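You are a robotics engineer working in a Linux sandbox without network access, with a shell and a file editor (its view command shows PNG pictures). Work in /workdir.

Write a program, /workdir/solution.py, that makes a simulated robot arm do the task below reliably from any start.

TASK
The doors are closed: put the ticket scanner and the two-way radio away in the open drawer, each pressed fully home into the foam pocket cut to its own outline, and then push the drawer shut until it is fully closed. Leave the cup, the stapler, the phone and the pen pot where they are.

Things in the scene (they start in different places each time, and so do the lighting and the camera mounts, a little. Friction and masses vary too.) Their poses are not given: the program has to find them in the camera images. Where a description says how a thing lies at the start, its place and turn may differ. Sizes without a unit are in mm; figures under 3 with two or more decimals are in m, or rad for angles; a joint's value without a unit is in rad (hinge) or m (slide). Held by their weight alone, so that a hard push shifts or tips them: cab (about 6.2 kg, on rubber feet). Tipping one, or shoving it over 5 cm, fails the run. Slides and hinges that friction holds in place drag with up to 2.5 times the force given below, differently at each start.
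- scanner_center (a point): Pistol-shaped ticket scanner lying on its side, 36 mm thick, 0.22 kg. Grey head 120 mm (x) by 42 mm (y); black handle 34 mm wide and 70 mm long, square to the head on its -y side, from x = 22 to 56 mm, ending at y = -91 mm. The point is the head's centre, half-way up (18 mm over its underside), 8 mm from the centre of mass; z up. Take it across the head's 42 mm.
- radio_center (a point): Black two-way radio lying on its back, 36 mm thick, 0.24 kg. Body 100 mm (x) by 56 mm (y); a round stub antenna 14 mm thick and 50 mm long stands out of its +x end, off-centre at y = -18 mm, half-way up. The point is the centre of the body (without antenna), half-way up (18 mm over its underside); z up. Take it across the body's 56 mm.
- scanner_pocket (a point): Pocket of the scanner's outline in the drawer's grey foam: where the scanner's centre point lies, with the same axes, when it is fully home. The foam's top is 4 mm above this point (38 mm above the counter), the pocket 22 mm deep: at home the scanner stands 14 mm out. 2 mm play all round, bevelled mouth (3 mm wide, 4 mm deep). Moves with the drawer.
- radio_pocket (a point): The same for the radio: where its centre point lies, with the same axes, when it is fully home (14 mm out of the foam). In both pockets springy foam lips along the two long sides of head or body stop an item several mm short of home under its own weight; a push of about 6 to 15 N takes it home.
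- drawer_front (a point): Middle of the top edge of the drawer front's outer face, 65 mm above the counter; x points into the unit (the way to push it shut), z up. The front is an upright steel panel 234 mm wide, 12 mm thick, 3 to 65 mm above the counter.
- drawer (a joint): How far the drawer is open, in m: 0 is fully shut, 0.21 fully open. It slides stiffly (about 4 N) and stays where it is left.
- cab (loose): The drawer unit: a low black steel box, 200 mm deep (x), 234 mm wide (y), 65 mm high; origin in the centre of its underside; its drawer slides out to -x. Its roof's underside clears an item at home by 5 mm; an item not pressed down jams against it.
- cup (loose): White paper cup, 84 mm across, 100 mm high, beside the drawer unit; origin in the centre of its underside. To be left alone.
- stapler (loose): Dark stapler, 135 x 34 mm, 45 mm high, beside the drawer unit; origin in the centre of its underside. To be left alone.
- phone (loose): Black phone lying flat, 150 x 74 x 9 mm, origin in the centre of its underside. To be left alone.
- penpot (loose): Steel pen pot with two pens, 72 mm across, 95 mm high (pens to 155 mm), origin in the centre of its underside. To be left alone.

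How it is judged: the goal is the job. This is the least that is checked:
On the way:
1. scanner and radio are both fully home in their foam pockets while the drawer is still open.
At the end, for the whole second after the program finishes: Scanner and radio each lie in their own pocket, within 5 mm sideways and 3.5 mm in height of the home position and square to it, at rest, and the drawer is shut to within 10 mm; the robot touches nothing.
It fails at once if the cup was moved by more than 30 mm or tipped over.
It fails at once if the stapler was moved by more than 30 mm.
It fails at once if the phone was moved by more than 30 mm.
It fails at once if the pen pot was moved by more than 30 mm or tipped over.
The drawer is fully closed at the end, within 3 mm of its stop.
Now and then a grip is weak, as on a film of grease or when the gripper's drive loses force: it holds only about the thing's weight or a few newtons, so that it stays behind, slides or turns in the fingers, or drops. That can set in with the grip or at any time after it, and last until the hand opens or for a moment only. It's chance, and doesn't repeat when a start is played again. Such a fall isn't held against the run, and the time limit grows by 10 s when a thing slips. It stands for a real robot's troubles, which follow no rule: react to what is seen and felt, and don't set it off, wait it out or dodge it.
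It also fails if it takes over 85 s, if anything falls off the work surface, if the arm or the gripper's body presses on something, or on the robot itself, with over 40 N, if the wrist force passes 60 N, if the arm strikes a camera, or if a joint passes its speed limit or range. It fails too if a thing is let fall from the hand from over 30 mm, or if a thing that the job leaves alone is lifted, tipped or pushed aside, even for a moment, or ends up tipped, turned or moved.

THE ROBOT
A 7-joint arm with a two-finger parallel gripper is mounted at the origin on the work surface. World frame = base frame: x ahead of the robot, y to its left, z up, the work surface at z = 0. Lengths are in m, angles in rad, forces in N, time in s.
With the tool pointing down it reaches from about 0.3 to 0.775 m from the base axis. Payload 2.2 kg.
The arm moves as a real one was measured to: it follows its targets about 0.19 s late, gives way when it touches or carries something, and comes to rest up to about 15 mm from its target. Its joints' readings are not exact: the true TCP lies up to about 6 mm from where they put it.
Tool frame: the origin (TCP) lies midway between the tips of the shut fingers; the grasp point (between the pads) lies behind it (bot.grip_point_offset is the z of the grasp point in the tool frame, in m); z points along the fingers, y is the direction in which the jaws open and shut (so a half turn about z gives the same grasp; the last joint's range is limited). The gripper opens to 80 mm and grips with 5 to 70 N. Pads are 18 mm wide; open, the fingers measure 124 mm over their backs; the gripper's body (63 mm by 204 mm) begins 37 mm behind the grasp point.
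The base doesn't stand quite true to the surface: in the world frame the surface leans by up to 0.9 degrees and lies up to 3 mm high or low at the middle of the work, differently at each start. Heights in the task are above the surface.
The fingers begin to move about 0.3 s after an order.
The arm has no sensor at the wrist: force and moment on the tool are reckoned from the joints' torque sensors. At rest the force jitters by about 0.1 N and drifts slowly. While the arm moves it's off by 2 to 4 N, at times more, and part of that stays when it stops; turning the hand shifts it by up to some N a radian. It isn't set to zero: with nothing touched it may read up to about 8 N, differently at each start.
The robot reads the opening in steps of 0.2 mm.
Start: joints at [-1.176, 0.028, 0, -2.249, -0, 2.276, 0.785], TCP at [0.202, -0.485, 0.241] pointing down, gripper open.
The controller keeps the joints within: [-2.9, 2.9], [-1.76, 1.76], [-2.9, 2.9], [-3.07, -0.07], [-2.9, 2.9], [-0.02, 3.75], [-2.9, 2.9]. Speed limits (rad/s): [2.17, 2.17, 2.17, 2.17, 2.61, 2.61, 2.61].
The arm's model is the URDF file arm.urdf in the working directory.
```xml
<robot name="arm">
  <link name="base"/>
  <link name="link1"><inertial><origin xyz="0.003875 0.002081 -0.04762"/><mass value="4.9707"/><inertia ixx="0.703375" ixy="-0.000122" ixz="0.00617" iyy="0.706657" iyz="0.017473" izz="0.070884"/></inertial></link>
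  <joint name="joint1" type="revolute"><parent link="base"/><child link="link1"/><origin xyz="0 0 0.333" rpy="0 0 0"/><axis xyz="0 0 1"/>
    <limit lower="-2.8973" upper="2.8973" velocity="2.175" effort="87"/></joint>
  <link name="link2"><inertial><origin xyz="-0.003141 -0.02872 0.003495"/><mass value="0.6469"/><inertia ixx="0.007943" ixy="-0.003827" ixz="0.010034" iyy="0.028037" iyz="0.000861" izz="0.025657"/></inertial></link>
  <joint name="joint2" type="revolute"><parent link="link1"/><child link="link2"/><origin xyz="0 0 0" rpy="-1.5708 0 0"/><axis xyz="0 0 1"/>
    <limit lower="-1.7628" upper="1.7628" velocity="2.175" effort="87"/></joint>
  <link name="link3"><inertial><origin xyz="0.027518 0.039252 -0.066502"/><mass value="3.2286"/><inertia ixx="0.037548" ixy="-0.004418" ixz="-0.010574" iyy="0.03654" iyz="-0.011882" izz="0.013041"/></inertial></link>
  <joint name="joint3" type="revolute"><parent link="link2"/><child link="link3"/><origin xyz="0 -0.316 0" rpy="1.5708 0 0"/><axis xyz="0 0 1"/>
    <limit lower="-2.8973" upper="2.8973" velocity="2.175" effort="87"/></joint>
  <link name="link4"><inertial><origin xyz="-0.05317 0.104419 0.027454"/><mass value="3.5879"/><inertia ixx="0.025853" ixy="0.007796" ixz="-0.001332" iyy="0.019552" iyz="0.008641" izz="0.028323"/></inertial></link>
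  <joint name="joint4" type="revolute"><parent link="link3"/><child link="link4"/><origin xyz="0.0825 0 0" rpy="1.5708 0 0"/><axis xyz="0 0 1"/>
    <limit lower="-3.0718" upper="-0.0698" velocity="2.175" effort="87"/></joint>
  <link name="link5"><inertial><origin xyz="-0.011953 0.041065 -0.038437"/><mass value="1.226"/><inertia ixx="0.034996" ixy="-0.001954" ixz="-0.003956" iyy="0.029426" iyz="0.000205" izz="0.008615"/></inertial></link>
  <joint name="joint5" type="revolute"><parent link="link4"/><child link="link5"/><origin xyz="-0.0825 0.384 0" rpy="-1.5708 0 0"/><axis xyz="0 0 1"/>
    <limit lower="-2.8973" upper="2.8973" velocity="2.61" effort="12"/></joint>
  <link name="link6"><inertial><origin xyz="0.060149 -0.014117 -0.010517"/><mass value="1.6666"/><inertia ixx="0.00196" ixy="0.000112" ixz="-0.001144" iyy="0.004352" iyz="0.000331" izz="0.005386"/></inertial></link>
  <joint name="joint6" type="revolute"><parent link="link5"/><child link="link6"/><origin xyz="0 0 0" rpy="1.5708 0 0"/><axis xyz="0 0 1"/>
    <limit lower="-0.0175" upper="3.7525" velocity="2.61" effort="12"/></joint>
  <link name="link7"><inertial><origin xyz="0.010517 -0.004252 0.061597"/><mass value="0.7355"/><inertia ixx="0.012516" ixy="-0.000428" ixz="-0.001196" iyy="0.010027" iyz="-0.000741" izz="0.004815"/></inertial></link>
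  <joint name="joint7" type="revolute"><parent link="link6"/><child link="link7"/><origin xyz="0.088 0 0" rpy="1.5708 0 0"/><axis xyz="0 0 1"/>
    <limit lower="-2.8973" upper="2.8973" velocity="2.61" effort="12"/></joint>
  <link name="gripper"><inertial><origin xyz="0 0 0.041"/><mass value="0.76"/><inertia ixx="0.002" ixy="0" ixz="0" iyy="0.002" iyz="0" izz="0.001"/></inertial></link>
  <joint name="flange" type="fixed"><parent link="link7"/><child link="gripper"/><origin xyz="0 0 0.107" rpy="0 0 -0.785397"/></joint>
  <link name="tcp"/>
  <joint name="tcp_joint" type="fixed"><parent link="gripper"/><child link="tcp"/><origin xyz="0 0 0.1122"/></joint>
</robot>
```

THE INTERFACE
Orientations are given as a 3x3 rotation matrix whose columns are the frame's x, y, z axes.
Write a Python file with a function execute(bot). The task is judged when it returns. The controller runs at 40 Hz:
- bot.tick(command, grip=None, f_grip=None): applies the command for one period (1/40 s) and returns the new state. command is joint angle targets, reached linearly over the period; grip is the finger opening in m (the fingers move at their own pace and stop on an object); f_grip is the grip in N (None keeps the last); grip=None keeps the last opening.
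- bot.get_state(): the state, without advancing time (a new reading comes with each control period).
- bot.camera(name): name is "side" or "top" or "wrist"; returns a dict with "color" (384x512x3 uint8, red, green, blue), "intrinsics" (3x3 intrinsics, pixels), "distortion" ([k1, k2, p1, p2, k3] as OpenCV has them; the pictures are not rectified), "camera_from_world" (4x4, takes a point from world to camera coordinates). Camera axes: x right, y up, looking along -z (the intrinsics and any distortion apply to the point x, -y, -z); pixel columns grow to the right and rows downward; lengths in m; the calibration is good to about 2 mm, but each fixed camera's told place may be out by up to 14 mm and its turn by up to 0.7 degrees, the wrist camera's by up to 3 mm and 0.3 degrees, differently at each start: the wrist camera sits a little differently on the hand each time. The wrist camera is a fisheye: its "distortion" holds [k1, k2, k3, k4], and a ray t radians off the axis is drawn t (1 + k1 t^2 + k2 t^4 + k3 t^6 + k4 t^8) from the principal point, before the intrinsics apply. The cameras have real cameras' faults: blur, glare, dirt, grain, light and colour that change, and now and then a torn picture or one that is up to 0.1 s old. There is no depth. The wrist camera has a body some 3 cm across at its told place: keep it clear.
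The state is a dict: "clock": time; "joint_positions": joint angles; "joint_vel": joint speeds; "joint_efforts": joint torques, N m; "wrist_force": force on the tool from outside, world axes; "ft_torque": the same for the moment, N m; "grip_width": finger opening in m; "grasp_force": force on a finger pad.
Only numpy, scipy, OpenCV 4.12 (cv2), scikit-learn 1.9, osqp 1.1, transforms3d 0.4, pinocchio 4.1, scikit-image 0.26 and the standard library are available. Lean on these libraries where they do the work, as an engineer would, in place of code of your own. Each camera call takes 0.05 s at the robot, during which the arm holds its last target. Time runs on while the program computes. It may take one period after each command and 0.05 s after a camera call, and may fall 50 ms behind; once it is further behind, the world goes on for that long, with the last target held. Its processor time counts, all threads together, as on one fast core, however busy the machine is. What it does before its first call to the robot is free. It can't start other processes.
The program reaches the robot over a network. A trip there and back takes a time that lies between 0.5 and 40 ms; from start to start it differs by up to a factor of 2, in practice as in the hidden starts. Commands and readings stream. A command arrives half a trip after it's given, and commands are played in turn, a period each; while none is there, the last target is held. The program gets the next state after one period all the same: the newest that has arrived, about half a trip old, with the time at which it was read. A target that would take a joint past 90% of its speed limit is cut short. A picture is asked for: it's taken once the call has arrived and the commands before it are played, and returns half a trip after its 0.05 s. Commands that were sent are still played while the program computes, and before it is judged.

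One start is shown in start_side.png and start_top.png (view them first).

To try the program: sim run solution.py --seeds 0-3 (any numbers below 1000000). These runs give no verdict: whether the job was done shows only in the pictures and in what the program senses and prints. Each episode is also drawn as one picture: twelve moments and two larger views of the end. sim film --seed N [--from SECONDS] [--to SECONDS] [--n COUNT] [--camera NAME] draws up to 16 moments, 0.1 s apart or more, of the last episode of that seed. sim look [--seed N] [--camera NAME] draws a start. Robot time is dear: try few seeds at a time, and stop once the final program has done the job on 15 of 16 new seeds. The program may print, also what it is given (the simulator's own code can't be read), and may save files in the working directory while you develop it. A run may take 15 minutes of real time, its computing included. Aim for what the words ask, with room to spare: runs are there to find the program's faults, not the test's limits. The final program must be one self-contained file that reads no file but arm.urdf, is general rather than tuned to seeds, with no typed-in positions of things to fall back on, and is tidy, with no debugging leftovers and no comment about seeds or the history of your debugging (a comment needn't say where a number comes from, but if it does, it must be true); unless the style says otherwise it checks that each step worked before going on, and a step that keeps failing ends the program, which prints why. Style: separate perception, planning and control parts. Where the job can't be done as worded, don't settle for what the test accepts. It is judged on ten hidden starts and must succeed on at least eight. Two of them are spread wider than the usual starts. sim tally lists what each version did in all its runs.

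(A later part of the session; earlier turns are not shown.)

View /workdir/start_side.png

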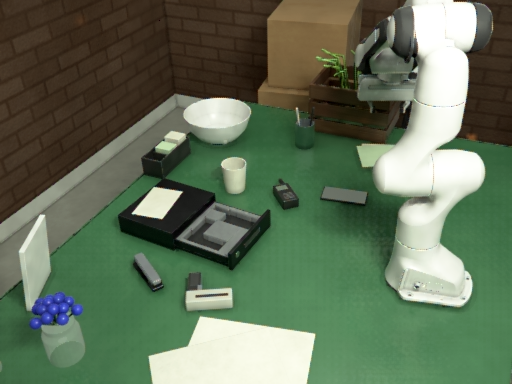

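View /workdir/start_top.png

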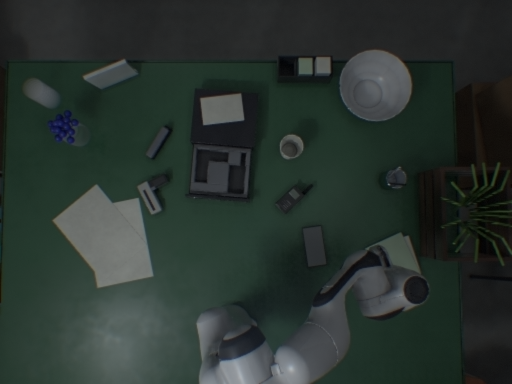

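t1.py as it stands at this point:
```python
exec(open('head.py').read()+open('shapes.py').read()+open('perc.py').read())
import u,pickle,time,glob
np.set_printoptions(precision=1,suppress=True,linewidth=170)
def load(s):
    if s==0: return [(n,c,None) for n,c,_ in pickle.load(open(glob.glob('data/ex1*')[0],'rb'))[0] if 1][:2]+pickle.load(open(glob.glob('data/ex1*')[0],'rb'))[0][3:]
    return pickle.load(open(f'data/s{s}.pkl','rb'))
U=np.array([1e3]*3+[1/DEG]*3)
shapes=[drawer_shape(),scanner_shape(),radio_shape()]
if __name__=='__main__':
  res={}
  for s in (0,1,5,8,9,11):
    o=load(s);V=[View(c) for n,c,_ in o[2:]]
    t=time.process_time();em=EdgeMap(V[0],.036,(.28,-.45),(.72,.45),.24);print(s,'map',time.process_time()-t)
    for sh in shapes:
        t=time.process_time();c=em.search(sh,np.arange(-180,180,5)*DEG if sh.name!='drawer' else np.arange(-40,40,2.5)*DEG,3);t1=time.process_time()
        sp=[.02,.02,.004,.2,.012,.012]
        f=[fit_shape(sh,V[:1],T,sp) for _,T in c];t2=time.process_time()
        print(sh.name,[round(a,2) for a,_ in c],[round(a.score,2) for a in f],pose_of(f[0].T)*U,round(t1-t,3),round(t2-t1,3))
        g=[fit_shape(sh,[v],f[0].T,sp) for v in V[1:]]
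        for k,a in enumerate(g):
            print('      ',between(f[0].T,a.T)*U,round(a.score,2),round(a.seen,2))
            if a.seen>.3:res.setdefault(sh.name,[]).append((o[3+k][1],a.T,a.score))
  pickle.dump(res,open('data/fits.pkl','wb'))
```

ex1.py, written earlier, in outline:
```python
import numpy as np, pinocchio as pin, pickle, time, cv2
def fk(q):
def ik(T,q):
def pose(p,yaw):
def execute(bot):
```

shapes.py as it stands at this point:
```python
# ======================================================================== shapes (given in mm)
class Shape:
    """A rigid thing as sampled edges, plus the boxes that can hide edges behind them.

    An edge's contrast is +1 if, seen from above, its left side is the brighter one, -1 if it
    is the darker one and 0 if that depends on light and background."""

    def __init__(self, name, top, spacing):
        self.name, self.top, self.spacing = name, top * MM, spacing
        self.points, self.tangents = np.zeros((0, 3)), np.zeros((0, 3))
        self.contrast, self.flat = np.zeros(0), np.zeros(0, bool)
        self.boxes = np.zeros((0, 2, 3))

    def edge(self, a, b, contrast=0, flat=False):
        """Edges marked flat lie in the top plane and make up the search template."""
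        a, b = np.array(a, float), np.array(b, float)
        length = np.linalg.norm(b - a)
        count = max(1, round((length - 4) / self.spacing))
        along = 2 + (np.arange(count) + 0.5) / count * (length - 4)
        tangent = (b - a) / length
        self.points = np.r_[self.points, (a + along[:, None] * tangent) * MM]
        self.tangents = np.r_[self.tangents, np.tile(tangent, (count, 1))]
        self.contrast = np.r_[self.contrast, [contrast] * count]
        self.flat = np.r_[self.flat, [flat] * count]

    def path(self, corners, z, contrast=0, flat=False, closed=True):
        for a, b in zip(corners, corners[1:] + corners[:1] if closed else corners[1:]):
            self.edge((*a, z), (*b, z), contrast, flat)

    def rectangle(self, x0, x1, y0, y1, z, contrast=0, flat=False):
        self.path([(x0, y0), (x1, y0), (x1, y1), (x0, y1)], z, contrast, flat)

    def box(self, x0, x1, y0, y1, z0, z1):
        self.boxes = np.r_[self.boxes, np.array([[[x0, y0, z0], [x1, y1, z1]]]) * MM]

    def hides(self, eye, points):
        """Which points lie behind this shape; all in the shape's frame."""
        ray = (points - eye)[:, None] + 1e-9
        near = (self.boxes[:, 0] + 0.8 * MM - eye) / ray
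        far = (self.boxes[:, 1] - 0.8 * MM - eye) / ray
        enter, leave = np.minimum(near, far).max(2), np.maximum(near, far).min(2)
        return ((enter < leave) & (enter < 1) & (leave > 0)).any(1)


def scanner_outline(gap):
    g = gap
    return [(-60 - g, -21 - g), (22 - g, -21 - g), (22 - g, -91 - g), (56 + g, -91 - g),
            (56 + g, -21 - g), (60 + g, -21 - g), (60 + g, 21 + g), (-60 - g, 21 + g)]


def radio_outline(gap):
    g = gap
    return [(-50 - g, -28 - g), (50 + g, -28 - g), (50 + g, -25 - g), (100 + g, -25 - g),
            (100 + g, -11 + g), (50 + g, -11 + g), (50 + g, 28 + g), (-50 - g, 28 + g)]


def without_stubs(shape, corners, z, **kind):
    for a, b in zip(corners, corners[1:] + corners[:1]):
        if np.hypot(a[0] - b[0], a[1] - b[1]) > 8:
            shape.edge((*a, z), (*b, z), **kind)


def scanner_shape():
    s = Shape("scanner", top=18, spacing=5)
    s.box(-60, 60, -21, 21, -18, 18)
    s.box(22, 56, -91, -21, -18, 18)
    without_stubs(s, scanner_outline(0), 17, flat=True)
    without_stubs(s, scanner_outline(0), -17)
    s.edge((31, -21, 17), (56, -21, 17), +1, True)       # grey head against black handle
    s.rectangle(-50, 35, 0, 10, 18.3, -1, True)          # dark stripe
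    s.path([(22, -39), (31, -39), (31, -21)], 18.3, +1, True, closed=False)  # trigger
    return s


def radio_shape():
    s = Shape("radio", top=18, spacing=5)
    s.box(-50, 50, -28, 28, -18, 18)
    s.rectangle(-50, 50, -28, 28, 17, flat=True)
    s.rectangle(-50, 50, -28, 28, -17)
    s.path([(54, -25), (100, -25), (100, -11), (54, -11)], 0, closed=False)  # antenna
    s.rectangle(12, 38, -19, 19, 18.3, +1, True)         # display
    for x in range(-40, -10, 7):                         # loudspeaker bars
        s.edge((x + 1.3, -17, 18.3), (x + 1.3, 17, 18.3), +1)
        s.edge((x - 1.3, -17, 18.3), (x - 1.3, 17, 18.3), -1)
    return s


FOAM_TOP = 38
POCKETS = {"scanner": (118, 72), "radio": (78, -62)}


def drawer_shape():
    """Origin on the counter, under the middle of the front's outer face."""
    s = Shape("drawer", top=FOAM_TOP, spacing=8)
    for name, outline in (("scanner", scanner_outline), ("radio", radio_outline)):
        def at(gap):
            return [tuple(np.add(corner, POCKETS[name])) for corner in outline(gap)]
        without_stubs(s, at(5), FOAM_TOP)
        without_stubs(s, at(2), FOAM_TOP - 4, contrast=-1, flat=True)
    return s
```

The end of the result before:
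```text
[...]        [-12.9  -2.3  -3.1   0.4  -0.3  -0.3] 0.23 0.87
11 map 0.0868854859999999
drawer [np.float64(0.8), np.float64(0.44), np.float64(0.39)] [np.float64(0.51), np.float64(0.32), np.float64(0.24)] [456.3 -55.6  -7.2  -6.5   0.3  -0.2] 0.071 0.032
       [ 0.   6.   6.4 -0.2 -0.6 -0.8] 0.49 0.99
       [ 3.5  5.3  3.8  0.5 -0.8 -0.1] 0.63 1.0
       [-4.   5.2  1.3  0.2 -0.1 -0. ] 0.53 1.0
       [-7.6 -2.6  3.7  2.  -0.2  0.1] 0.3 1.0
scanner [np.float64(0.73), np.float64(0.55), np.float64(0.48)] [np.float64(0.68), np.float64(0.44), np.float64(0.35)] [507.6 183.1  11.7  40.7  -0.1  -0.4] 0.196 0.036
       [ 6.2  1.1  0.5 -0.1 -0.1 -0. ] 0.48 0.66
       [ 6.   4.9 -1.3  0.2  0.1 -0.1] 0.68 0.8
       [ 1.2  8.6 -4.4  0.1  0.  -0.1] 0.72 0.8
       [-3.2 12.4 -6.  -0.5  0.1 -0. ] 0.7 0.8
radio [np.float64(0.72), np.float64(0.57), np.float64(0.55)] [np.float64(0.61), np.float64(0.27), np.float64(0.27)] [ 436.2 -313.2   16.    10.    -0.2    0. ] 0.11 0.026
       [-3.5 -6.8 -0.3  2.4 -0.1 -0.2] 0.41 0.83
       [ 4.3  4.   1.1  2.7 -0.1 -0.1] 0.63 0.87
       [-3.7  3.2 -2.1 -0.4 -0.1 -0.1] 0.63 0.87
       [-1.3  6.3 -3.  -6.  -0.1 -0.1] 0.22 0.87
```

```bash
cd /workdir; cat > t2.py <<'E'
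from t1 import *
res={}
for s in (0,1,5,8,9,11):
    o=load(s);V=[View(c) for n,c,_ in o[2:]]
    em=EdgeMap(V[0],.036,(.28,-.45),(.72,.45),.24)
    for sh in shapes:
        c=em.search(sh,np.arange(-70,70,5)*DEG if sh.name!='drawer' else np.arange(-40,40,2.5)*DEG,5)
        sp=[.02,.02,.02,.2,.03,.03]
        f=max([fit_shape(sh,V[:1],T,sp) for _,T in c],key=lambda f:f.score)
        for k,v in enumerate(V):
            a=fit_shape(sh,[v],f.T,sp,.012);a=fit_shape(sh,[v],a.T,sp)
            if a.seen>.6 and a.score>.48:res.setdefault(sh.name,[]).append((o[2+k][1],a.T,a.score,s,k))
pickle.dump(res,open('data/fits.pkl','wb'))
def stack(n,z,xr,yr,r,step,maxd=.33):
    L=[u.ortho(c,T,z,xr,yr,r).astype('f4') for c,T,*_ in res[n] if np.linalg.norm(View(c).eye-T[:3,3])<maxd];print(n,len(L))
    m=np.mean([l/l.mean()*110 for l in L],0);return u.grid(np.clip(m,0,255).astype('u1'),xr,yr,r,step)
cv2.imwrite('m.png',np.hstack([stack('scanner',.018,(-.07,.11),(-.1,.04),.0002,.01),stack('radio',.018,(-.07,.11),(-.05,.05),.0002,.01)]))
cv2.imwrite('m2.png',np.hstack([stack('drawer',z,(-.02,.25),(-.13,.13),.0003,.01,.4) for z in(.038,.065)]))
E
OMP_NUM_THREADS=1 python3 t2.py
```

View /workdir/m.png

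View /workdir/m2.png

```text
scanner 11
radio 9
drawer 23
drawer 23
```

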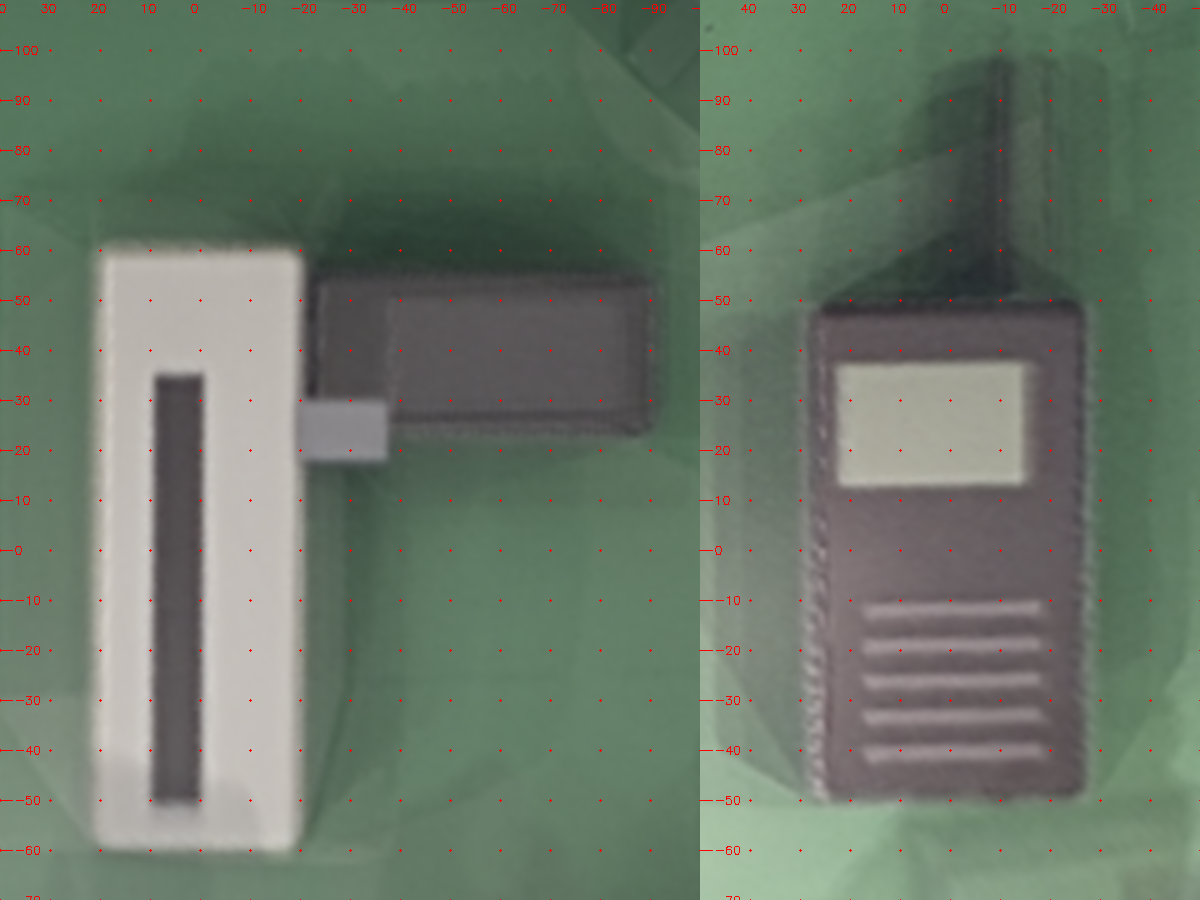

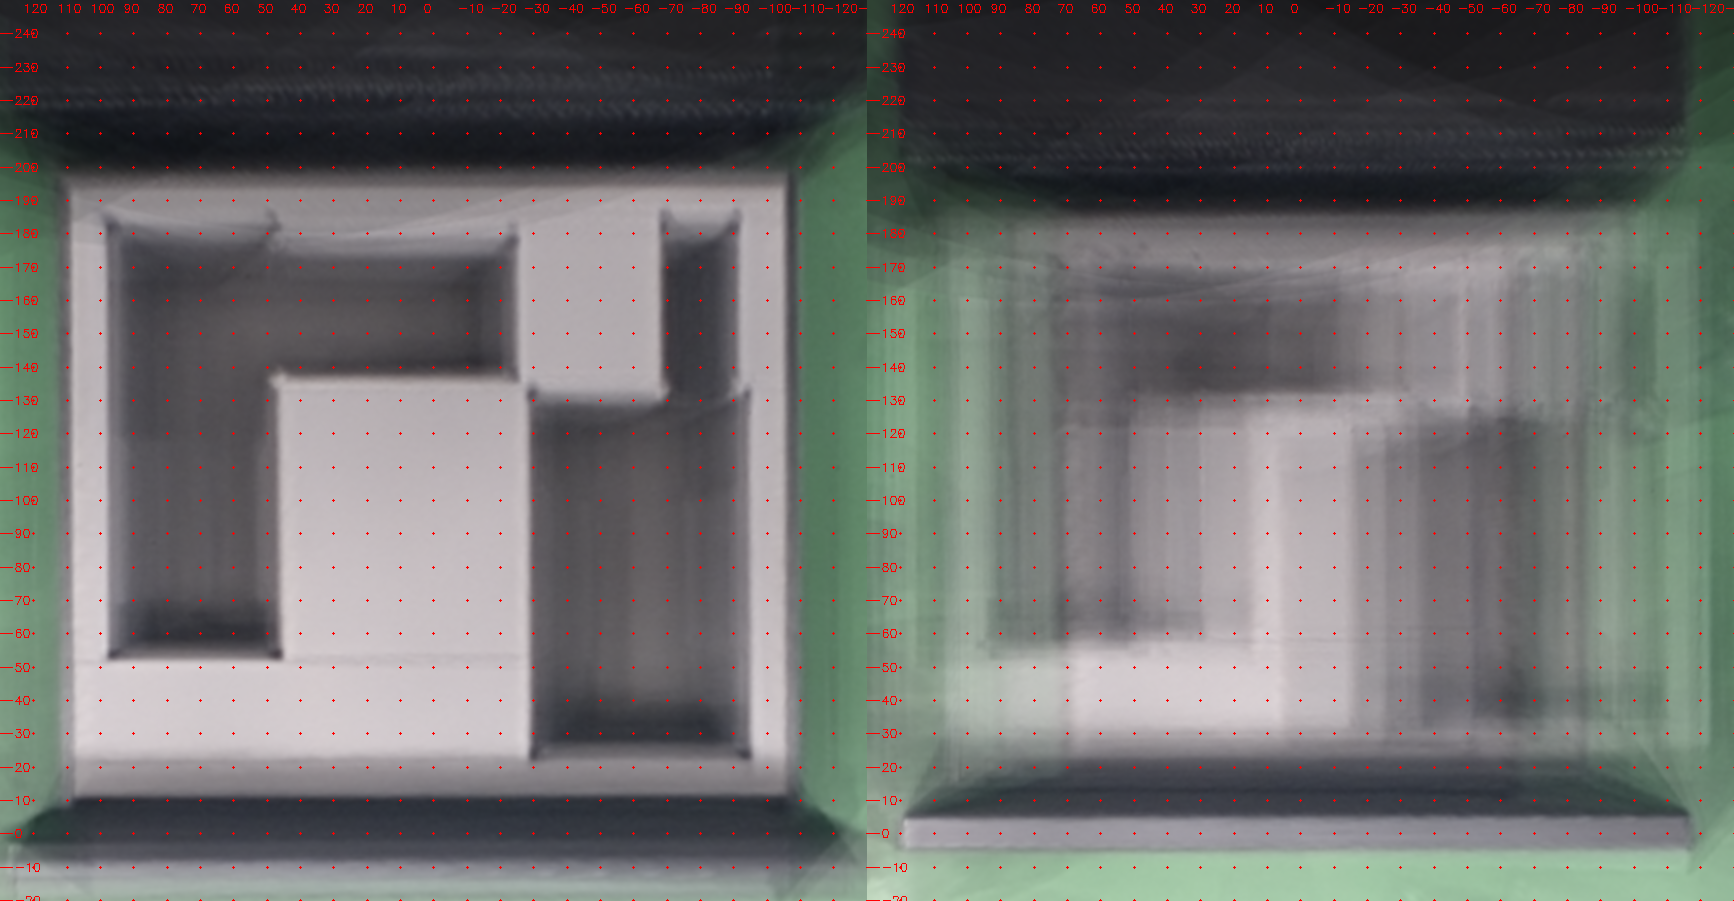

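```bash
cd /workdir; python3 - <<'E'
s=open('shapes.py').read()
s=s[:s.index('def without_stubs')]+'''def sides(corners):
    """The sides of a polygon that are long enough to be seen."""
    pairs = zip(corners, corners[1:] + corners[:1])
    return [(a, b) for a, b in pairs if np.hypot(a[0] - b[0], a[1] - b[1]) > 8]


def scanner_shape():
    s = Shape("scanner", top=18, spacing=5)
    s.box(-60, 60, -21, 21, -18, 18)
    s.box(22, 56, -91, -21, -18, 18)
    s.path([(22, -39), (22, -91), (56, -91), (56, -23)], 16, flat=True, closed=False)
    s.path([(60, -21), (60, 21), (-60, 21), (-60, -21), (18, -21)], 16, flat=True, closed=False)
    s.path(scanner_outline(0), -16)
    s.edge((31, -20.5, 17), (56, -20.5, 17), +1, True)   # grey head against black handle
    s.rectangle(-51, 35, -0.5, 9.5, 18.3, -1, True)      # dark stripe
    s.path([(18, -38), (30, -38), (30, -21)], 18.3, +1, True, closed=False)  # trigger
    return s


def radio_shape():
    s = Shape("radio", top=18, spacing=5)
    s.box(-50, 50, -28, 28, -18, 18)
    s.rectangle(-50, 50, -28, 28, 16, flat=True)
    s.rectangle(-50, 50, -28, 28, -16)
    s.path([(54, -25), (100, -25), (100, -11), (54, -11)], 0, closed=False)  # antenna
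    s.rectangle(13, 37.5, -15, 23, 18.3, +1, True)       # display
    for x in range(-40, -10, 7):                         # loudspeaker bars
        s.edge((x + 1.4, -18, 18.3), (x + 1.4, 18, 18.3), +1)
        s.edge((x - 1.4, -18, 18.3), (x - 1.4, 18, 18.3), -1)
    return s


FOAM_TOP = 38
POCKETS = {"scanner": (123, 71), "radio": (83, -63)}


def drawer_shape():
    """Origin on the counter, under the middle of the front's outer face."""
    s = Shape("drawer", top=FOAM_TOP, spacing=9)
    s.box(0, 12, -117, 117, 3, 65)
    s.box(12, 203, -111, 111, 3, 16)
    s.rectangle(0, 12, -117, 117, 65)
    s.path([(12, 117), (0, 117), (0, -117), (12, -117)], 3, closed=False)
    s.rectangle(16, 199, -107, 107, FOAM_TOP, +1, True)
    for y in (-111, 111):
        s.edge((16, y, FOAM_TOP), (203, y, FOAM_TOP))
    for name, outline in (("scanner", scanner_outline), ("radio", radio_outline)):
        def around(gap):
            return [tuple(np.add(corner, POCKETS[name])) for corner in outline(gap)]
        s.path(around(5), FOAM_TOP)                      # mouth of the bevel
        s.path(around(2), FOAM_TOP - 4, -1, True)        # top of the wall
        s.path(around(2), FOAM_TOP - 22, -1)             # floor
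        for gap, top in ((1.5, FOAM_TOP - 3.5), (4.5, FOAM_TOP + 0.5)):
            for a, b in sides(around(gap)):
                outward = 4 * np.sign([b[1] - a[1], a[0] - b[0]])
                low, high = np.minimum(a, b + outward), np.maximum(a, b + outward)
                s.box(low[0], high[0], low[1], high[1], 10, top)
    return s


'''
s=s.replace('''        for a, b in zip(corners, corners[1:] + corners[:1] if closed else corners[1:]):
''','''        for a, b in sides(corners, closed):
''').replace('def sides(corners):','def sides(corners, closed=True):').replace("zip(corners, corners[1:] + corners[:1])","zip(corners, corners[1:] + (corners[:1] if closed else []))")
open('shapes.py','w').write(s)
E
cat > t3.py <<'E'
from t1 import *
import sys
res=pickle.load(open('data/fits.pkl','rb'))
log=[];oe=Shape.edge
def ed(self,a,b,*k):
    n=len(self.points);oe(self,a,b,*k);log.append((self.name,n,len(self.points),a,b))
Shape.edge=ed
for sh in [drawer_shape(),scanner_shape(),radio_shape()]:
    rows=[]
    for c,T,*_ in res[sh.name]:
        v=View(c)
        if np.linalg.norm(v.eye-T[:3,3])>.36:continue
        f=fit_shape(sh,[v],T,[.02,.02,.02,.2,.03,.03],.004)
        p=EdgeProfiles(v,sh,f.T,.006,());gap,ev=p.match(f.T,.0015)
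        n=np.cross([0,0,1],sh.tangents[p.index]);b=p.shift(f.T);P=p.points
        p.points=P+n*MM;dn=p.shift(f.T)-b;p.points=P+[0,0,MM];dz=p.shift(f.T)-b
        rows.append(np.c_[p.index,gap,ev,dn,dz]);print(round(f.score,2),end=' ')
    R=np.concatenate(rows);print(sh.name,len(sh.points),len(sh.boxes))
    for nm,i,j,a,b in log:
        r=R[(R[:,0]>=i)&(R[:,0]<j)]
        if nm!=sh.name or len(r)<5:continue
        w=np.sqrt(np.minimum(r[:,2],1));A=r[:,3:]*w[:,None];x=np.linalg.solve(A.T@A+np.eye(2)*.3,A.T@(r[:,1]*w))
        print(np.array(a),np.array(b),'n',len(r),'ev %.2f'%r[:,2].mean(),'left,dz',x,'sd %.2f'%np.sqrt(np.sum((A@x-r[:,1]*w)**2)/np.sum(w**2)))
E
OMP_NUM_THREADS=1 python3 t2.py;OMP_NUM_THREADS=1 python3 t3.py
```

```text
scanner 11
radio 9
drawer 25
drawer 25
0.54 0.54 0.51 0.54 0.65 0.53 0.61 0.57 0.61 0.62 0.58 0.55 0.59 0.54 0.55 0.61 0.58 0.58 0.49 0.63 0.6 0.55 0.61 drawer 494 30
[   0 -117   65] [  12 -117   65] n 23 ev 0.58 left,dz [-1.1  0.3] sd 0.48
[  12 -117   65] [ 12 117  65] n 598 ev 0.60 left,dz [0.8 0.3] sd 0.49
[ 12 117  65] [  0 117  65] n 23 ev 0.49 left,dz [-1.   0.2] sd 0.59
[  0 117  65] [   0 -117   65] n 598 ev 0.71 left,dz [-0. -1.] sd 0.38
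[   0 -117    3] [  12 -117    3] n 5 ev 0.84 left,dz [-0.2 -0. ] sd 0.25
[  16 -107   38] [ 199 -107   38] n 447 ev 0.75 left,dz [ 0.3 -0.2] sd 0.38
[ 199 -107   38] [199 107  38] n 442 ev 0.82 left,dz [-0.2  0.2] sd 0.38
[199 107  38] [ 16 107  38] n 452 ev 0.77 left,dz [-0.2  0. ] sd 0.27
[ 16 107  38] [  16 -107   38] n 529 ev 0.83 left,dz [0.5 0.4] sd 0.27
[  16 -111   38] [ 203 -111   38] n 445 ev 0.62 left,dz [ 0.4 -0.5] sd 0.36
[ 16 111  38] [203 111  38] n 450 ev 0.66 left,dz [-0.2 -0.6] sd 0.39
[58 45 38] [140  45  38] n 207 ev 0.69 left,dz [ 0.2 -0.2] sd 0.53
[140  45  38] [140 -25  38] n 161 ev 0.59 left,dz [1.1 0.1] sd 0.42
[140 -25  38] [184 -25  38] n 92 ev 0.58 left,dz [-0.6 -0.5] sd 0.58
[184 -25  38] [184  45  38] n 143 ev 0.35 left,dz [-0.   0.1] sd 0.66
[188  45  38] [188  97  38] n 100 ev 0.30 left,dz [0.4 0.6] sd 0.73
[188  97  38] [58 97 38] n 320 ev 0.64 left,dz [ 0.6 -0.1] sd 0.37
[58 97 38] [58 45 38] n 115 ev 0.79 left,dz [0.4 2.4] sd 0.45
[61 48 34] [143  48  34] n 162 ev 0.65 left,dz [-0.3 -1. ] sd 0.50
[143  48  34] [143 -22  34] n 161 ev 0.76 left,dz [-0.5  0.4] sd 0.52
[143 -22  34] [181 -22  34] n 84 ev 0.57 left,dz [-0.9 -1.1] sd 0.65
[181 -22  34] [181  48  34] n 151 ev 0.70 left,dz [0.2 1. ] sd 0.45
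[185  48  34] [185  94  34] n 102 ev 0.64 left,dz [-0.2 -0.9] sd 0.49
[185  94  34] [61 94 34] n 298 ev 0.64 left,dz [ 0.3 -0.2] sd 0.45
[61 94 34] [61 48 34] n 115 ev 0.54 left,dz [-0.5 -1.6] sd 0.74
[61 48 16] [143  48  16] n 90 ev 0.48 left,dz [-0.  -0.2] sd 0.84
[143  48  16] [143 -22  16] n 14 ev 0.71 left,dz [-0.3  0.1] sd 0.45
[143 -22  16] [181 -22  16] n 49 ev 0.27 left,dz [-1.6  0.4] sd 0.34
[181 -22  16] [181  48  16] n 154 ev 0.70 left,dz [-1.  -0.9] sd 0.36
[185  48  16] [185  94  16] n 105 ev 0.64 left,dz [-1.  -0.6] sd 0.41
[185  94  16] [61 94 16] n 234 ev 0.47 left,dz [0.2 0.5] sd 0.70
[61 94 16] [61 48 16] n 82 ev 0.41 left,dz [-1.   0.8] sd 0.40
[ 28 -96  38] [138 -96  38] n 276 ev 0.62 left,dz [0.3 0.3] sd 0.41
[138 -93  38] [188 -93  38] n 109 ev 0.53 left,dz [ 0.6 -0.1] sd 0.45
[188 -93  38] [188 -69  38] n 42 ev 0.41 left,dz [-0.3 -0.8] sd 0.62
[188 -69  38] [138 -69  38] n 113 ev 0.72 left,dz [ 0.5 -0.4] sd 0.44
[138 -69  38] [138 -30  38] n 92 ev 0.31 left,dz [0.5 0.2] sd 0.65
[138 -30  38] [ 28 -30  38] n 276 ev 0.77 left,dz [ 0.2 -0.1] sd 0.46
[ 28 -30  38] [ 28 -96  38] n 161 ev 0.47 left,dz [0.4 1.5] sd 0.64
[ 31 -93  34] [135 -93  34] n 253 ev 0.67 left,dz [-0.1 -0.1] sd 0.38
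[135 -90  34] [185 -90  34] n 112 ev 0.69 left,dz [ 0.2 -0.3] sd 0.33
[185 -90  34] [185 -72  34] n 42 ev 0.61 left,dz [0.1 0.5] sd 0.61
[185 -72  34] [135 -72  34] n 95 ev 0.69 left,dz [ 0.2 -0.8] sd 0.39
[135 -72  34] [135 -33  34] n 92 ev 0.56 left,dz [0.4 0.3] sd 0.75
[135 -33  34] [ 31 -33  34] n 209 ev 0.67 left,dz [-0.4 -1.1] sd 0.42
[ 31 -33  34] [ 31 -93  34] n 138 ev 0.70 left,dz [-0.   1.3] sd 0.45
[ 31 -93  16] [135 -93  16] n 198 ev 0.45 left,dz [0.1 0.6] sd 0.68
[135 -90  16] [185 -90  16] n 71 ev 0.64 left,dz [0.2 1.1] sd 0.24
[185 -90  16] [185 -72  16] n 22 ev 0.63 left,dz [-0.6  0.3] sd 0.45
[185 -72  16] [135 -72  16] n 40 ev 0.60 left,dz [-0.2  0.8] sd 0.36
[135 -72  16] [135 -33  16] n 71 ev 0.69 left,dz [-0.4  0.3] sd 0.48
[135 -33  16] [ 31 -33  16] n 110 ev 0.47 left,dz [-0.3  0.1] sd 0.78
[ 31 -33  16] [ 31 -93  16] n 120 ev 0.24 left,dz [-1.5 -0.1] sd 0.48
0.66 0.63 0.71 0.71 0.67 0.64 0.7 0.76 0.76 0.76 0.79 0.7 scanner 213 2
[ 22 -39  16] [ 22 -91  16] n 100 ev 0.82 left,dz [ 0.3 -0.7] sd 0.30
[ 22 -91  16] [ 56 -91  16] n 60 ev 0.86 left,dz [0.1 0.1] sd 0.40
[ 56 -91  16] [ 56 -23  16] n 156 ev 0.71 left,dz [0.3 0.4] sd 0.49
[ 60 -21  16] [60 21 16] n 88 ev 0.84 left,dz [-0.2 -0.3] sd 0.36
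[60 21 16] [-60  21  16] n 207 ev 0.83 left,dz [-0.2 -0.5] sd 0.27
[-60  21  16] [-60 -21  16] n 64 ev 0.57 left,dz [-0.6 -0.8] sd 0.41
[-60 -21  16] [ 18 -21  16] n 150 ev 0.72 left,dz [ 0.2 -0.1] sd 0.41
[-60 -21 -16] [ 22 -21 -16] n 102 ev 0.60 left,dz [0.1 0.5] sd 0.22
[ 22 -21 -16] [ 22 -91 -16] n 65 ev 0.63 left,dz [0.3 0.6] sd 0.36
[ 22 -91 -16] [ 56 -91 -16] n 31 ev 0.78 left,dz [ 0.2 -0.5] sd 0.26
[ 56 -91 -16] [ 56 -21 -16] n 77 ev 0.67 left,dz [ 0.2 -1. ] sd 0.43
[ 60 -21 -16] [ 60  21 -16] n 48 ev 0.70 left,dz [-0.   0.6] sd 0.39
[ 60  21 -16] [-60  21 -16] n 92 ev 0.88 left,dz [0.1 0. ] sd 0.15
[-60  21 -16] [-60 -21 -16] n 16 ev 0.86 left,dz [ 0.  -0.1] sd 0.16
[ 31.  -20.5  17. ] [ 56.  -20.5  17. ] n 48 ev 0.79 left,dz [-0.1 -0.7] sd 0.41
[-51.   -0.5  18.3] [35.  -0.5 18.3] n 192 ev 0.84 left,dz [-0.   0.1] sd 0.26
[35.  -0.5 18.3] [35.   9.5 18.3] n 12 ev 0.80 left,dz [ 0.3 -0.3] sd 0.43
[35.   9.5 18.3] [-51.    9.5  18.3] n 192 ev 0.79 left,dz [0.6 0.2] sd 0.29
[-51.    9.5  18.3] [-51.   -0.5  18.3] n 12 ev 0.54 left,dz [0.7 1.1] sd 0.58
[ 18.  -38.   18.3] [ 30.  -38.   18.3] n 24 ev 0.73 left,dz [0.5 0.6] sd 0.32
[ 30.  -38.   18.3] [ 30.  -21.   18.3] n 36 ev 0.85 left,dz [-0.1  0.2] sd 0.24
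0.64 0.62 0.71 0.76 0.72 0.61 0.64 0.6 0.68 0.6 0.67 radio 216 1
[-50 -28  16] [ 50 -28  16] n 95 ev 0.85 left,dz [0.5 0.2] sd 0.36
[ 50 -28  16] [50 28 16] n 110 ev 0.61 left,dz [0.3 0.3] sd 0.63
[50 28 16] [-50  28  16] n 209 ev 0.84 left,dz [0.2 0. ] sd 0.30
[-50  28  16] [-50 -28  16] n 70 ev 0.86 left,dz [-0.4  0.2] sd 0.32
[-50 -28 -16] [ 50 -28 -16] n 19 ev 0.77 left,dz [-0.2 -0.1] sd 0.24
[ 50 -28 -16] [ 50  28 -16] n 71 ev 0.56 left,dz [0.2 0.1] sd 0.43
[ 50  28 -16] [-50  28 -16] n 171 ev 0.73 left,dz [ 0.2 -0.6] sd 0.24
[-50  28 -16] [-50 -28 -16] n 10 ev 0.80 left,dz [-0.4 -0. ] sd 0.29
[ 54 -25   0] [100 -25   0] n 88 ev 0.69 left,dz [-0.1  0.9] sd 0.32
[100 -25   0] [100 -11   0] n 22 ev 0.49 left,dz [-0.8  1.3] sd 0.45
[100 -11   0] [ 54 -11   0] n 88 ev 0.70 left,dz [ 0.3 -1. ] sd 0.40
[ 13.  -15.   18.3] [ 37.5 -15.   18.3] n 44 ev 0.78 left,dz [ 0.7 -0.2] sd 0.23
[ 37.5 -15.   18.3] [37.5 23.  18.3] n 77 ev 0.81 left,dz [ 0.1 -0.4] sd 0.39
[37.5 23.  18.3] [13.  23.  18.3] n 44 ev 0.79 left,dz [-0.1 -0.4] sd 0.42
[13.  23.  18.3] [ 13.  -15.   18.3] n 77 ev 0.84 left,dz [-0.1 -0.2] sd 0.28
[-38.6 -18.   18.3] [-38.6  18.   18.3] n 66 ev 0.63 left,dz [-0.1 -0.2] sd 0.33
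[-41.4 -18.   18.3] [-41.4  18.   18.3] n 66 ev 0.53 left,dz [0.1 0.9] sd 0.22
[-31.6 -18.   18.3] [-31.6  18.   18.3] n 66 ev 0.68 left,dz [-0.2 -0.1] sd 0.27
[-34.4 -18.   18.3] [-34.4  18.   18.3] n 66 ev 0.59 left,dz [0.2 0.3] sd 0.28
[-24.6 -18.   18.3] [-24.6  18.   18.3] n 66 ev 0.69 left,dz [-0.3 -0.1] sd 0.25
[-27.4 -18.   18.3] [-27.4  18.   18.3] n 66 ev 0.68 left,dz [0.1 0.2] sd 0.26
[-17.6 -18.   18.3] [-17.6  18.   18.3] n 66 ev 0.67 left,dz [-0.4 -0.1] sd 0.21
[-20.4 -18.   18.3] [-20.4  18.   18.3] n 66 ev 0.70 left,dz [-0.   0.2] sd 0.21
[-10.6 -18.   18.3] [-10.6  18.   18.3] n 66 ev 0.65 left,dz [-0.4 -0.7] sd 0.30
[-13.4 -18.   18.3] [-13.4  18.   18.3] n 66 ev 0.70 left,dz [-0.1  0.1] sd 0.21
```

```bash
cd /workdir; sed -i 's/s.rectangle(0, 12, -117, 117, 65)/s.rectangle(0, 11.5, -117, 117, 64.5)/; s/s.rectangle(16, 199, -107/s.rectangle(16.4, 199, -107/; s/s.rectangle(-51, 35, -0.5, 9.5/s.rectangle(-50.5, 35, -0.5, 9/; s/s.rectangle(13, 37.5, -15, 23/s.rectangle(13, 37.5, -14.5, 23/' shapes.py; cat > t4.py <<'E'
from t1 import *
from scipy.optimize import least_squares
import ex1
np.set_printoptions(precision=2)
res=pickle.load(open('data/fits.pkl','rb'));SH={s.name:s for s in shapes}
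for s in (0,1,5,8,9,11):
    o=load(s);obs=[];T0={}
    for n in res:
        for c,T,sc,ss,k in res[n]:
            if ss!=s:continue
            H=o[2+k][2];H=ex1.fk(H['joint_positions']) if isinstance(H,dict) else H
            v=View(c);P=SH[n].points[::5];P=P[v.sees(apply(T,P))];obs.append((n,v,H,P,v.project(apply(T,P))));T0.setdefault(n,T)
    names=list(T0)
    def r(x,mode):
        out=[]
        for n,v,H,P,px in obs:
            i=names.index(n);W=apply(T0[n]@frame(*x[7+6*i:13+6*i]),P)
            W=apply(H@np.linalg.inv(H@frame(*x[:6])),W)
            out.append(((v.project(W)-v.K[:2,2])*(1+x[6])+v.K[:2,2]-px).ravel()/np.sqrt(len(P)))
        return np.r_[np.concatenate(out),x[:7]*mode]
    for mode in ([1e5]*7,[100,100,100,1e5,1e5,1e5,1e5],[100,100,100,10,10,10,1e5],[100,100,100,10,10,10,10]):
        x=least_squares(r,np.zeros(7+6*len(names)),args=(np.array(mode),))
        print(s,len(obs),'rms %.2f'%np.sqrt(np.sum(x.fun[:-7]**2)/len(obs)),x.x[:6]*U,round(x.x[6],4),pose_of(T0['drawer']@frame(*x.x[7:13]))*U)
    vt=View(o[0][1],False);f=fit_shape(SH['drawer'],[vt],T0['drawer'],[.02,.02,.001,.1,.01,.01],.02);print('   top',pose_of(f.T)*U,f.score)
E
OMP_NUM_THREADS=1 python3 t4.py
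```

```text
0 14 rms 4.08 [ 0.  0. -0.  0.  0.  0.] -0.0 [435.94 -12.96   3.98  -6.26  -0.37   0.5 ]
0 14 rms 3.88 [ 4.65  0.92 -0.47  0.    0.    0.  ] -0.0 [440.   -13.23   3.41  -6.22  -0.41   0.29]
0 14 rms 0.87 [ 2.47  1.89 -1.05  2.73  0.08  1.02] 0.0 [437.57 -12.31   3.95  -8.8   -0.39   0.8 ]
0 14 rms 0.86 [ 2.67  1.89 -1.05  2.74  0.13  1.04] 0.0035 [437.52 -12.25   3.05  -8.81  -0.38   0.82]
   top [439.47  -6.42  -2.92  -8.84  -2.21  -0.4 ] 0.5812923892903449
1 10 rms 4.74 [-0.  0.  0.  0. -0. -0.] -0.0 [419.52  91.23  -2.9    9.56  -0.9   -1.15]
1 10 rms 4.73 [-0.9   6.27  1.64  0.   -0.   -0.  ] -0.0 [418.63  84.96  -4.54   9.56  -0.9   -1.15]
1 10 rms 0.99 [-0.91  0.04  0.04  2.78  0.04  0.94] 0.0 [421.73  95.14   0.64   7.07   0.14  -0.34]
1 10 rms 0.98 [-0.9   0.03  0.04  2.79  0.08  0.95] 0.003 [421.52  95.15  -0.32   7.08   0.12  -0.4 ]
   top [411.86 113.29  -5.43   7.61  -0.39  -2.71] 0.587204919588334
5 10 rms 3.99 [-0.  0.  0.  0.  0. -0.] -0.0 [452.45 124.44  -2.91  -1.81  -0.91  -0.25]
5 10 rms 3.99 [-0.76  4.97  1.76  0.    0.   -0.  ] -0.0 [451.7  119.47  -4.67  -1.81  -0.91  -0.25]
5 10 rms 1.00 [-0.78  0.09  0.06  2.6   0.15  1.  ] -0.0 [454.85 127.13  -0.84  -4.33  -0.78   0.5 ]
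5 10 rms 0.97 [-0.82  0.1   0.05  2.6   0.05  1.05] -0.008 [455.45 127.39   1.54  -4.37  -0.79   0.74]
   top [451.96 129.5   -7.12  -4.11  -1.27  -1.67] 0.6082063497646596
8 12 rms 4.06 [-0.  0.  0.  0. -0.  0.] 0.0 [452.02 -61.41   0.53   6.6    0.1   -0.66]
8 12 rms 4.06 [-1.04  4.69  1.19  0.   -0.    0.  ] 0.0 [450.99 -66.11  -0.66   6.6    0.1   -0.66]
8 12 rms 1.01 [-0.59  0.1   0.15  2.56  0.09  1.64] -0.0 [450.07 -56.35  -1.14   4.28  -0.44   0.65]
8 12 rms 1.01 [-0.59  0.1   0.15  2.58  0.04  1.67] -0.0033 [450.29 -56.3   -0.18   4.27  -0.43   0.66]
   top [451.48 -65.59  -5.67   4.54  -1.09   0.24] 0.629567611132154
9 9 rms 3.90 [-0.  0.  0.  0.  0. -0.] 0.0 [ 413.93 -165.19    3.72    6.39    1.09   -0.43]
9 9 rms 3.90 [-1.    3.84  0.87  0.    0.   -0.  ] 0.0 [ 412.94 -169.03    2.85    6.39    1.09   -0.43]
9 9 rms 0.82 [-0.43 -0.05 -0.    2.69 -0.08  1.16] -0.0 [ 408.28 -159.88   -0.88    4.1    -0.2     0.43]
9 9 rms 0.81 [-0.41 -0.04 -0.    2.72 -0.13  1.23] -0.0038 [ 408.55 -159.76    0.21    4.09   -0.16    0.41]
   top [ 421.15 -148.98   -0.21    4.36    0.11   -0.75] 0.6269507300757423
11 12 rms 4.04 [0. 0. 0. 0. 0. 0.] 0.0 [452.16 -48.86  -3.92  -6.24  -0.6   -0.91]
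11 12 rms 4.03 [0.14 5.27 1.17 0.   0.   0.  ] 0.0 [452.3  -54.14  -5.09  -6.24  -0.6   -0.91]
11 12 rms 1.00 [-0.09 -0.02  0.09  2.73 -0.05  1.6 ] -0.0 [450.85 -43.7   -5.46  -8.74  -0.86   0.45]
11 12 rms 0.96 [-0.12  0.    0.09  2.73 -0.18  1.66] -0.0076 [451.34 -43.6   -3.26  -8.74  -0.82   0.48]
   top [434.35 -42.    -8.43  -7.95  -1.71   0.14] 0.5426402680472707
```

```bash
cd /workdir; cat > t5.py <<'E'
from t1 import *
from scipy.optimize import least_squares
import ex1
np.set_printoptions(precision=2)
res=pickle.load(open('data/fits.pkl','rb'));SH={s.name:s for s in shapes}
for s in (0,1,5,8,9,11):
    o=load(s);obs=[];T0={}
    for n in res:
        for c,T,sc,ss,k in res[n]:
            if ss!=s:continue
            H=o[2+k][2];q=H['joint_positions'] if isinstance(H,dict) else ex1.ik(H,np.array([0,0,0,-2.2,0,2.2,.78]));H=ex1.fk(q)
            v=View(c);P=SH[n].points[::5];P=P[v.sees(apply(T,P))];obs.append((n,v,H,P,v.project(apply(T,P)),q,k));T0.setdefault(n,T)
    names=list(T0)
    def r(x,mode,each=False):
        out=[]
        for n,v,H,P,px,q,k in obs:
            i=names.index(n);W=apply(T0[n]@frame(*x[13+6*i:19+6*i]),P)
            W=apply(H@np.linalg.inv(ex1.fk(q+x[6:13])@frame(*x[:6])),W)
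            out.append((v.project(W)-px).ravel()/np.sqrt(len(P)))
        if each:return [(a[0][0],a[-1],round(float(np.linalg.norm(b)),1)) for a,b in zip(obs,out)]
        return np.r_[np.concatenate(out),x[:13]*mode]
    for mode in ([.002]*3+[.003]*3+[.001,.01,.01,.01,.03,.03,.05],):
        x=least_squares(r,np.zeros(13+6*len(names)),args=(.4/np.array(mode),))
        print(s,len(obs),'rms %.2f'%np.sqrt(np.sum(x.fun[:-13]**2)/len(obs)),x.x[:6]*U,x.x[6:13]/DEG,pose_of(T0['drawer']@frame(*x.x[13:19]))*U)
        print('    ',r(x.x,0,True))
E
OMP_NUM_THREADS=1 python3 t5.py
```

```text
0 14 rms 0.47 [ 2.79 -0.4   0.05  0.01  0.06 -0.  ] [ 0.    0.25 -0.04  0.49  1.   -0.07  1.63] [441.49 -10.81   2.9   -8.59  -0.75   0.54]
     [('d', 0, 0.5), ('d', 1, 0.3), ('d', 2, 0.3), ('d', 3, 0.2), ('d', 4, 0.5), ('d', 5, 0.7), ('s', 0, 0.2), ('s', 1, 0.3), ('s', 2, 0.7), ('s', 4, 0.6), ('r', 0, 0.4), ('r', 1, 0.6), ('r', 2, 0.4), ('r', 5, 0.5)]
1 10 rms 0.48 [-0.04 -0.01  0.    0.01  0.01  0.01] [-0.    0.06  0.09  0.57  1.24 -0.21  1.44] [426.07  97.35   1.64   7.52  -0.1   -0.22]
     [('d', 0, 0.5), ('d', 1, 0.8), ('d', 2, 0.4), ('d', 3, 0.5), ('d', 4, 0.3), ('s', 0, 0.4), ('s', 1, 0.4), ('s', 2, 0.4), ('s', 3, 0.4), ('s', 4, 0.4)]
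5 10 rms 0.49 [-0.02 -0.02  0.01  0.    0.02 -0.04] [ 0.    0.2  -0.16  0.56  1.12 -0.13  1.36] [458.9  126.88  -0.36  -4.15  -0.82   0.35]
     [('d', 0, 0.4), ('d', 1, 0.7), ('d', 2, 0.5), ('d', 3, 0.5), ('s', 1, 0.0), ('r', 0, 0.5), ('r', 1, 0.6), ('r', 2, 0.5), ('r', 3, 0.4), ('r', 4, 0.5)]
8 12 rms 0.50 [ 0.02 -0.04  0.02  0.    0.02  0.04] [ 0.    0.34  0.21  0.74  1.52 -0.33  0.93] [455.05 -55.63  -0.19   4.94  -0.35  -0.04]
     [('d', 0, 0.6), ('d', 1, 0.5), ('d', 2, 0.5), ('d', 3, 0.3), ('d', 4, 0.6), ('s', 0, 0.6), ('s', 1, 0.4), ('s', 2, 0.2), ('r', 0, 0.3), ('r', 2, 0.6), ('r', 3, 0.6), ('r', 4, 0.6)]
9 9 rms 0.52 [-0.03 -0.04 -0.    0.01 -0.04  0.02] [-0.   -0.17  0.24  0.56  1.03 -0.26  1.52] [ 415.33 -160.42    3.45    4.69   -0.38   -0.43]
     [('d', 0, 0.4), ('d', 1, 0.4), ('d', 2, 0.5), ('d', 3, 0.2), ('d', 4, 0.6), ('s', 4, 0.0), ('r', 0, 0.8), ('r', 1, 0.8), ('r', 2, 0.6)]
11 12 rms 0.64 [ 0.04 -0.07  0.01  0.   -0.01  0.1 ] [-0.    0.21  0.21  0.54  1.46 -0.22  1.09] [454.79 -43.02  -4.57  -8.03  -1.04  -0.19]
     [('d', 0, 0.5), ('d', 1, 0.6), ('d', 2, 0.7), ('d', 3, 0.5), ('d', 4, 0.7), ('s', 0, 0.5), ('s', 1, 0.2), ('s', 2, 0.3), ('r', 0, 0.6), ('r', 1, 1.1), ('r', 2, 0.9), ('r', 3, 0.5)]
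```

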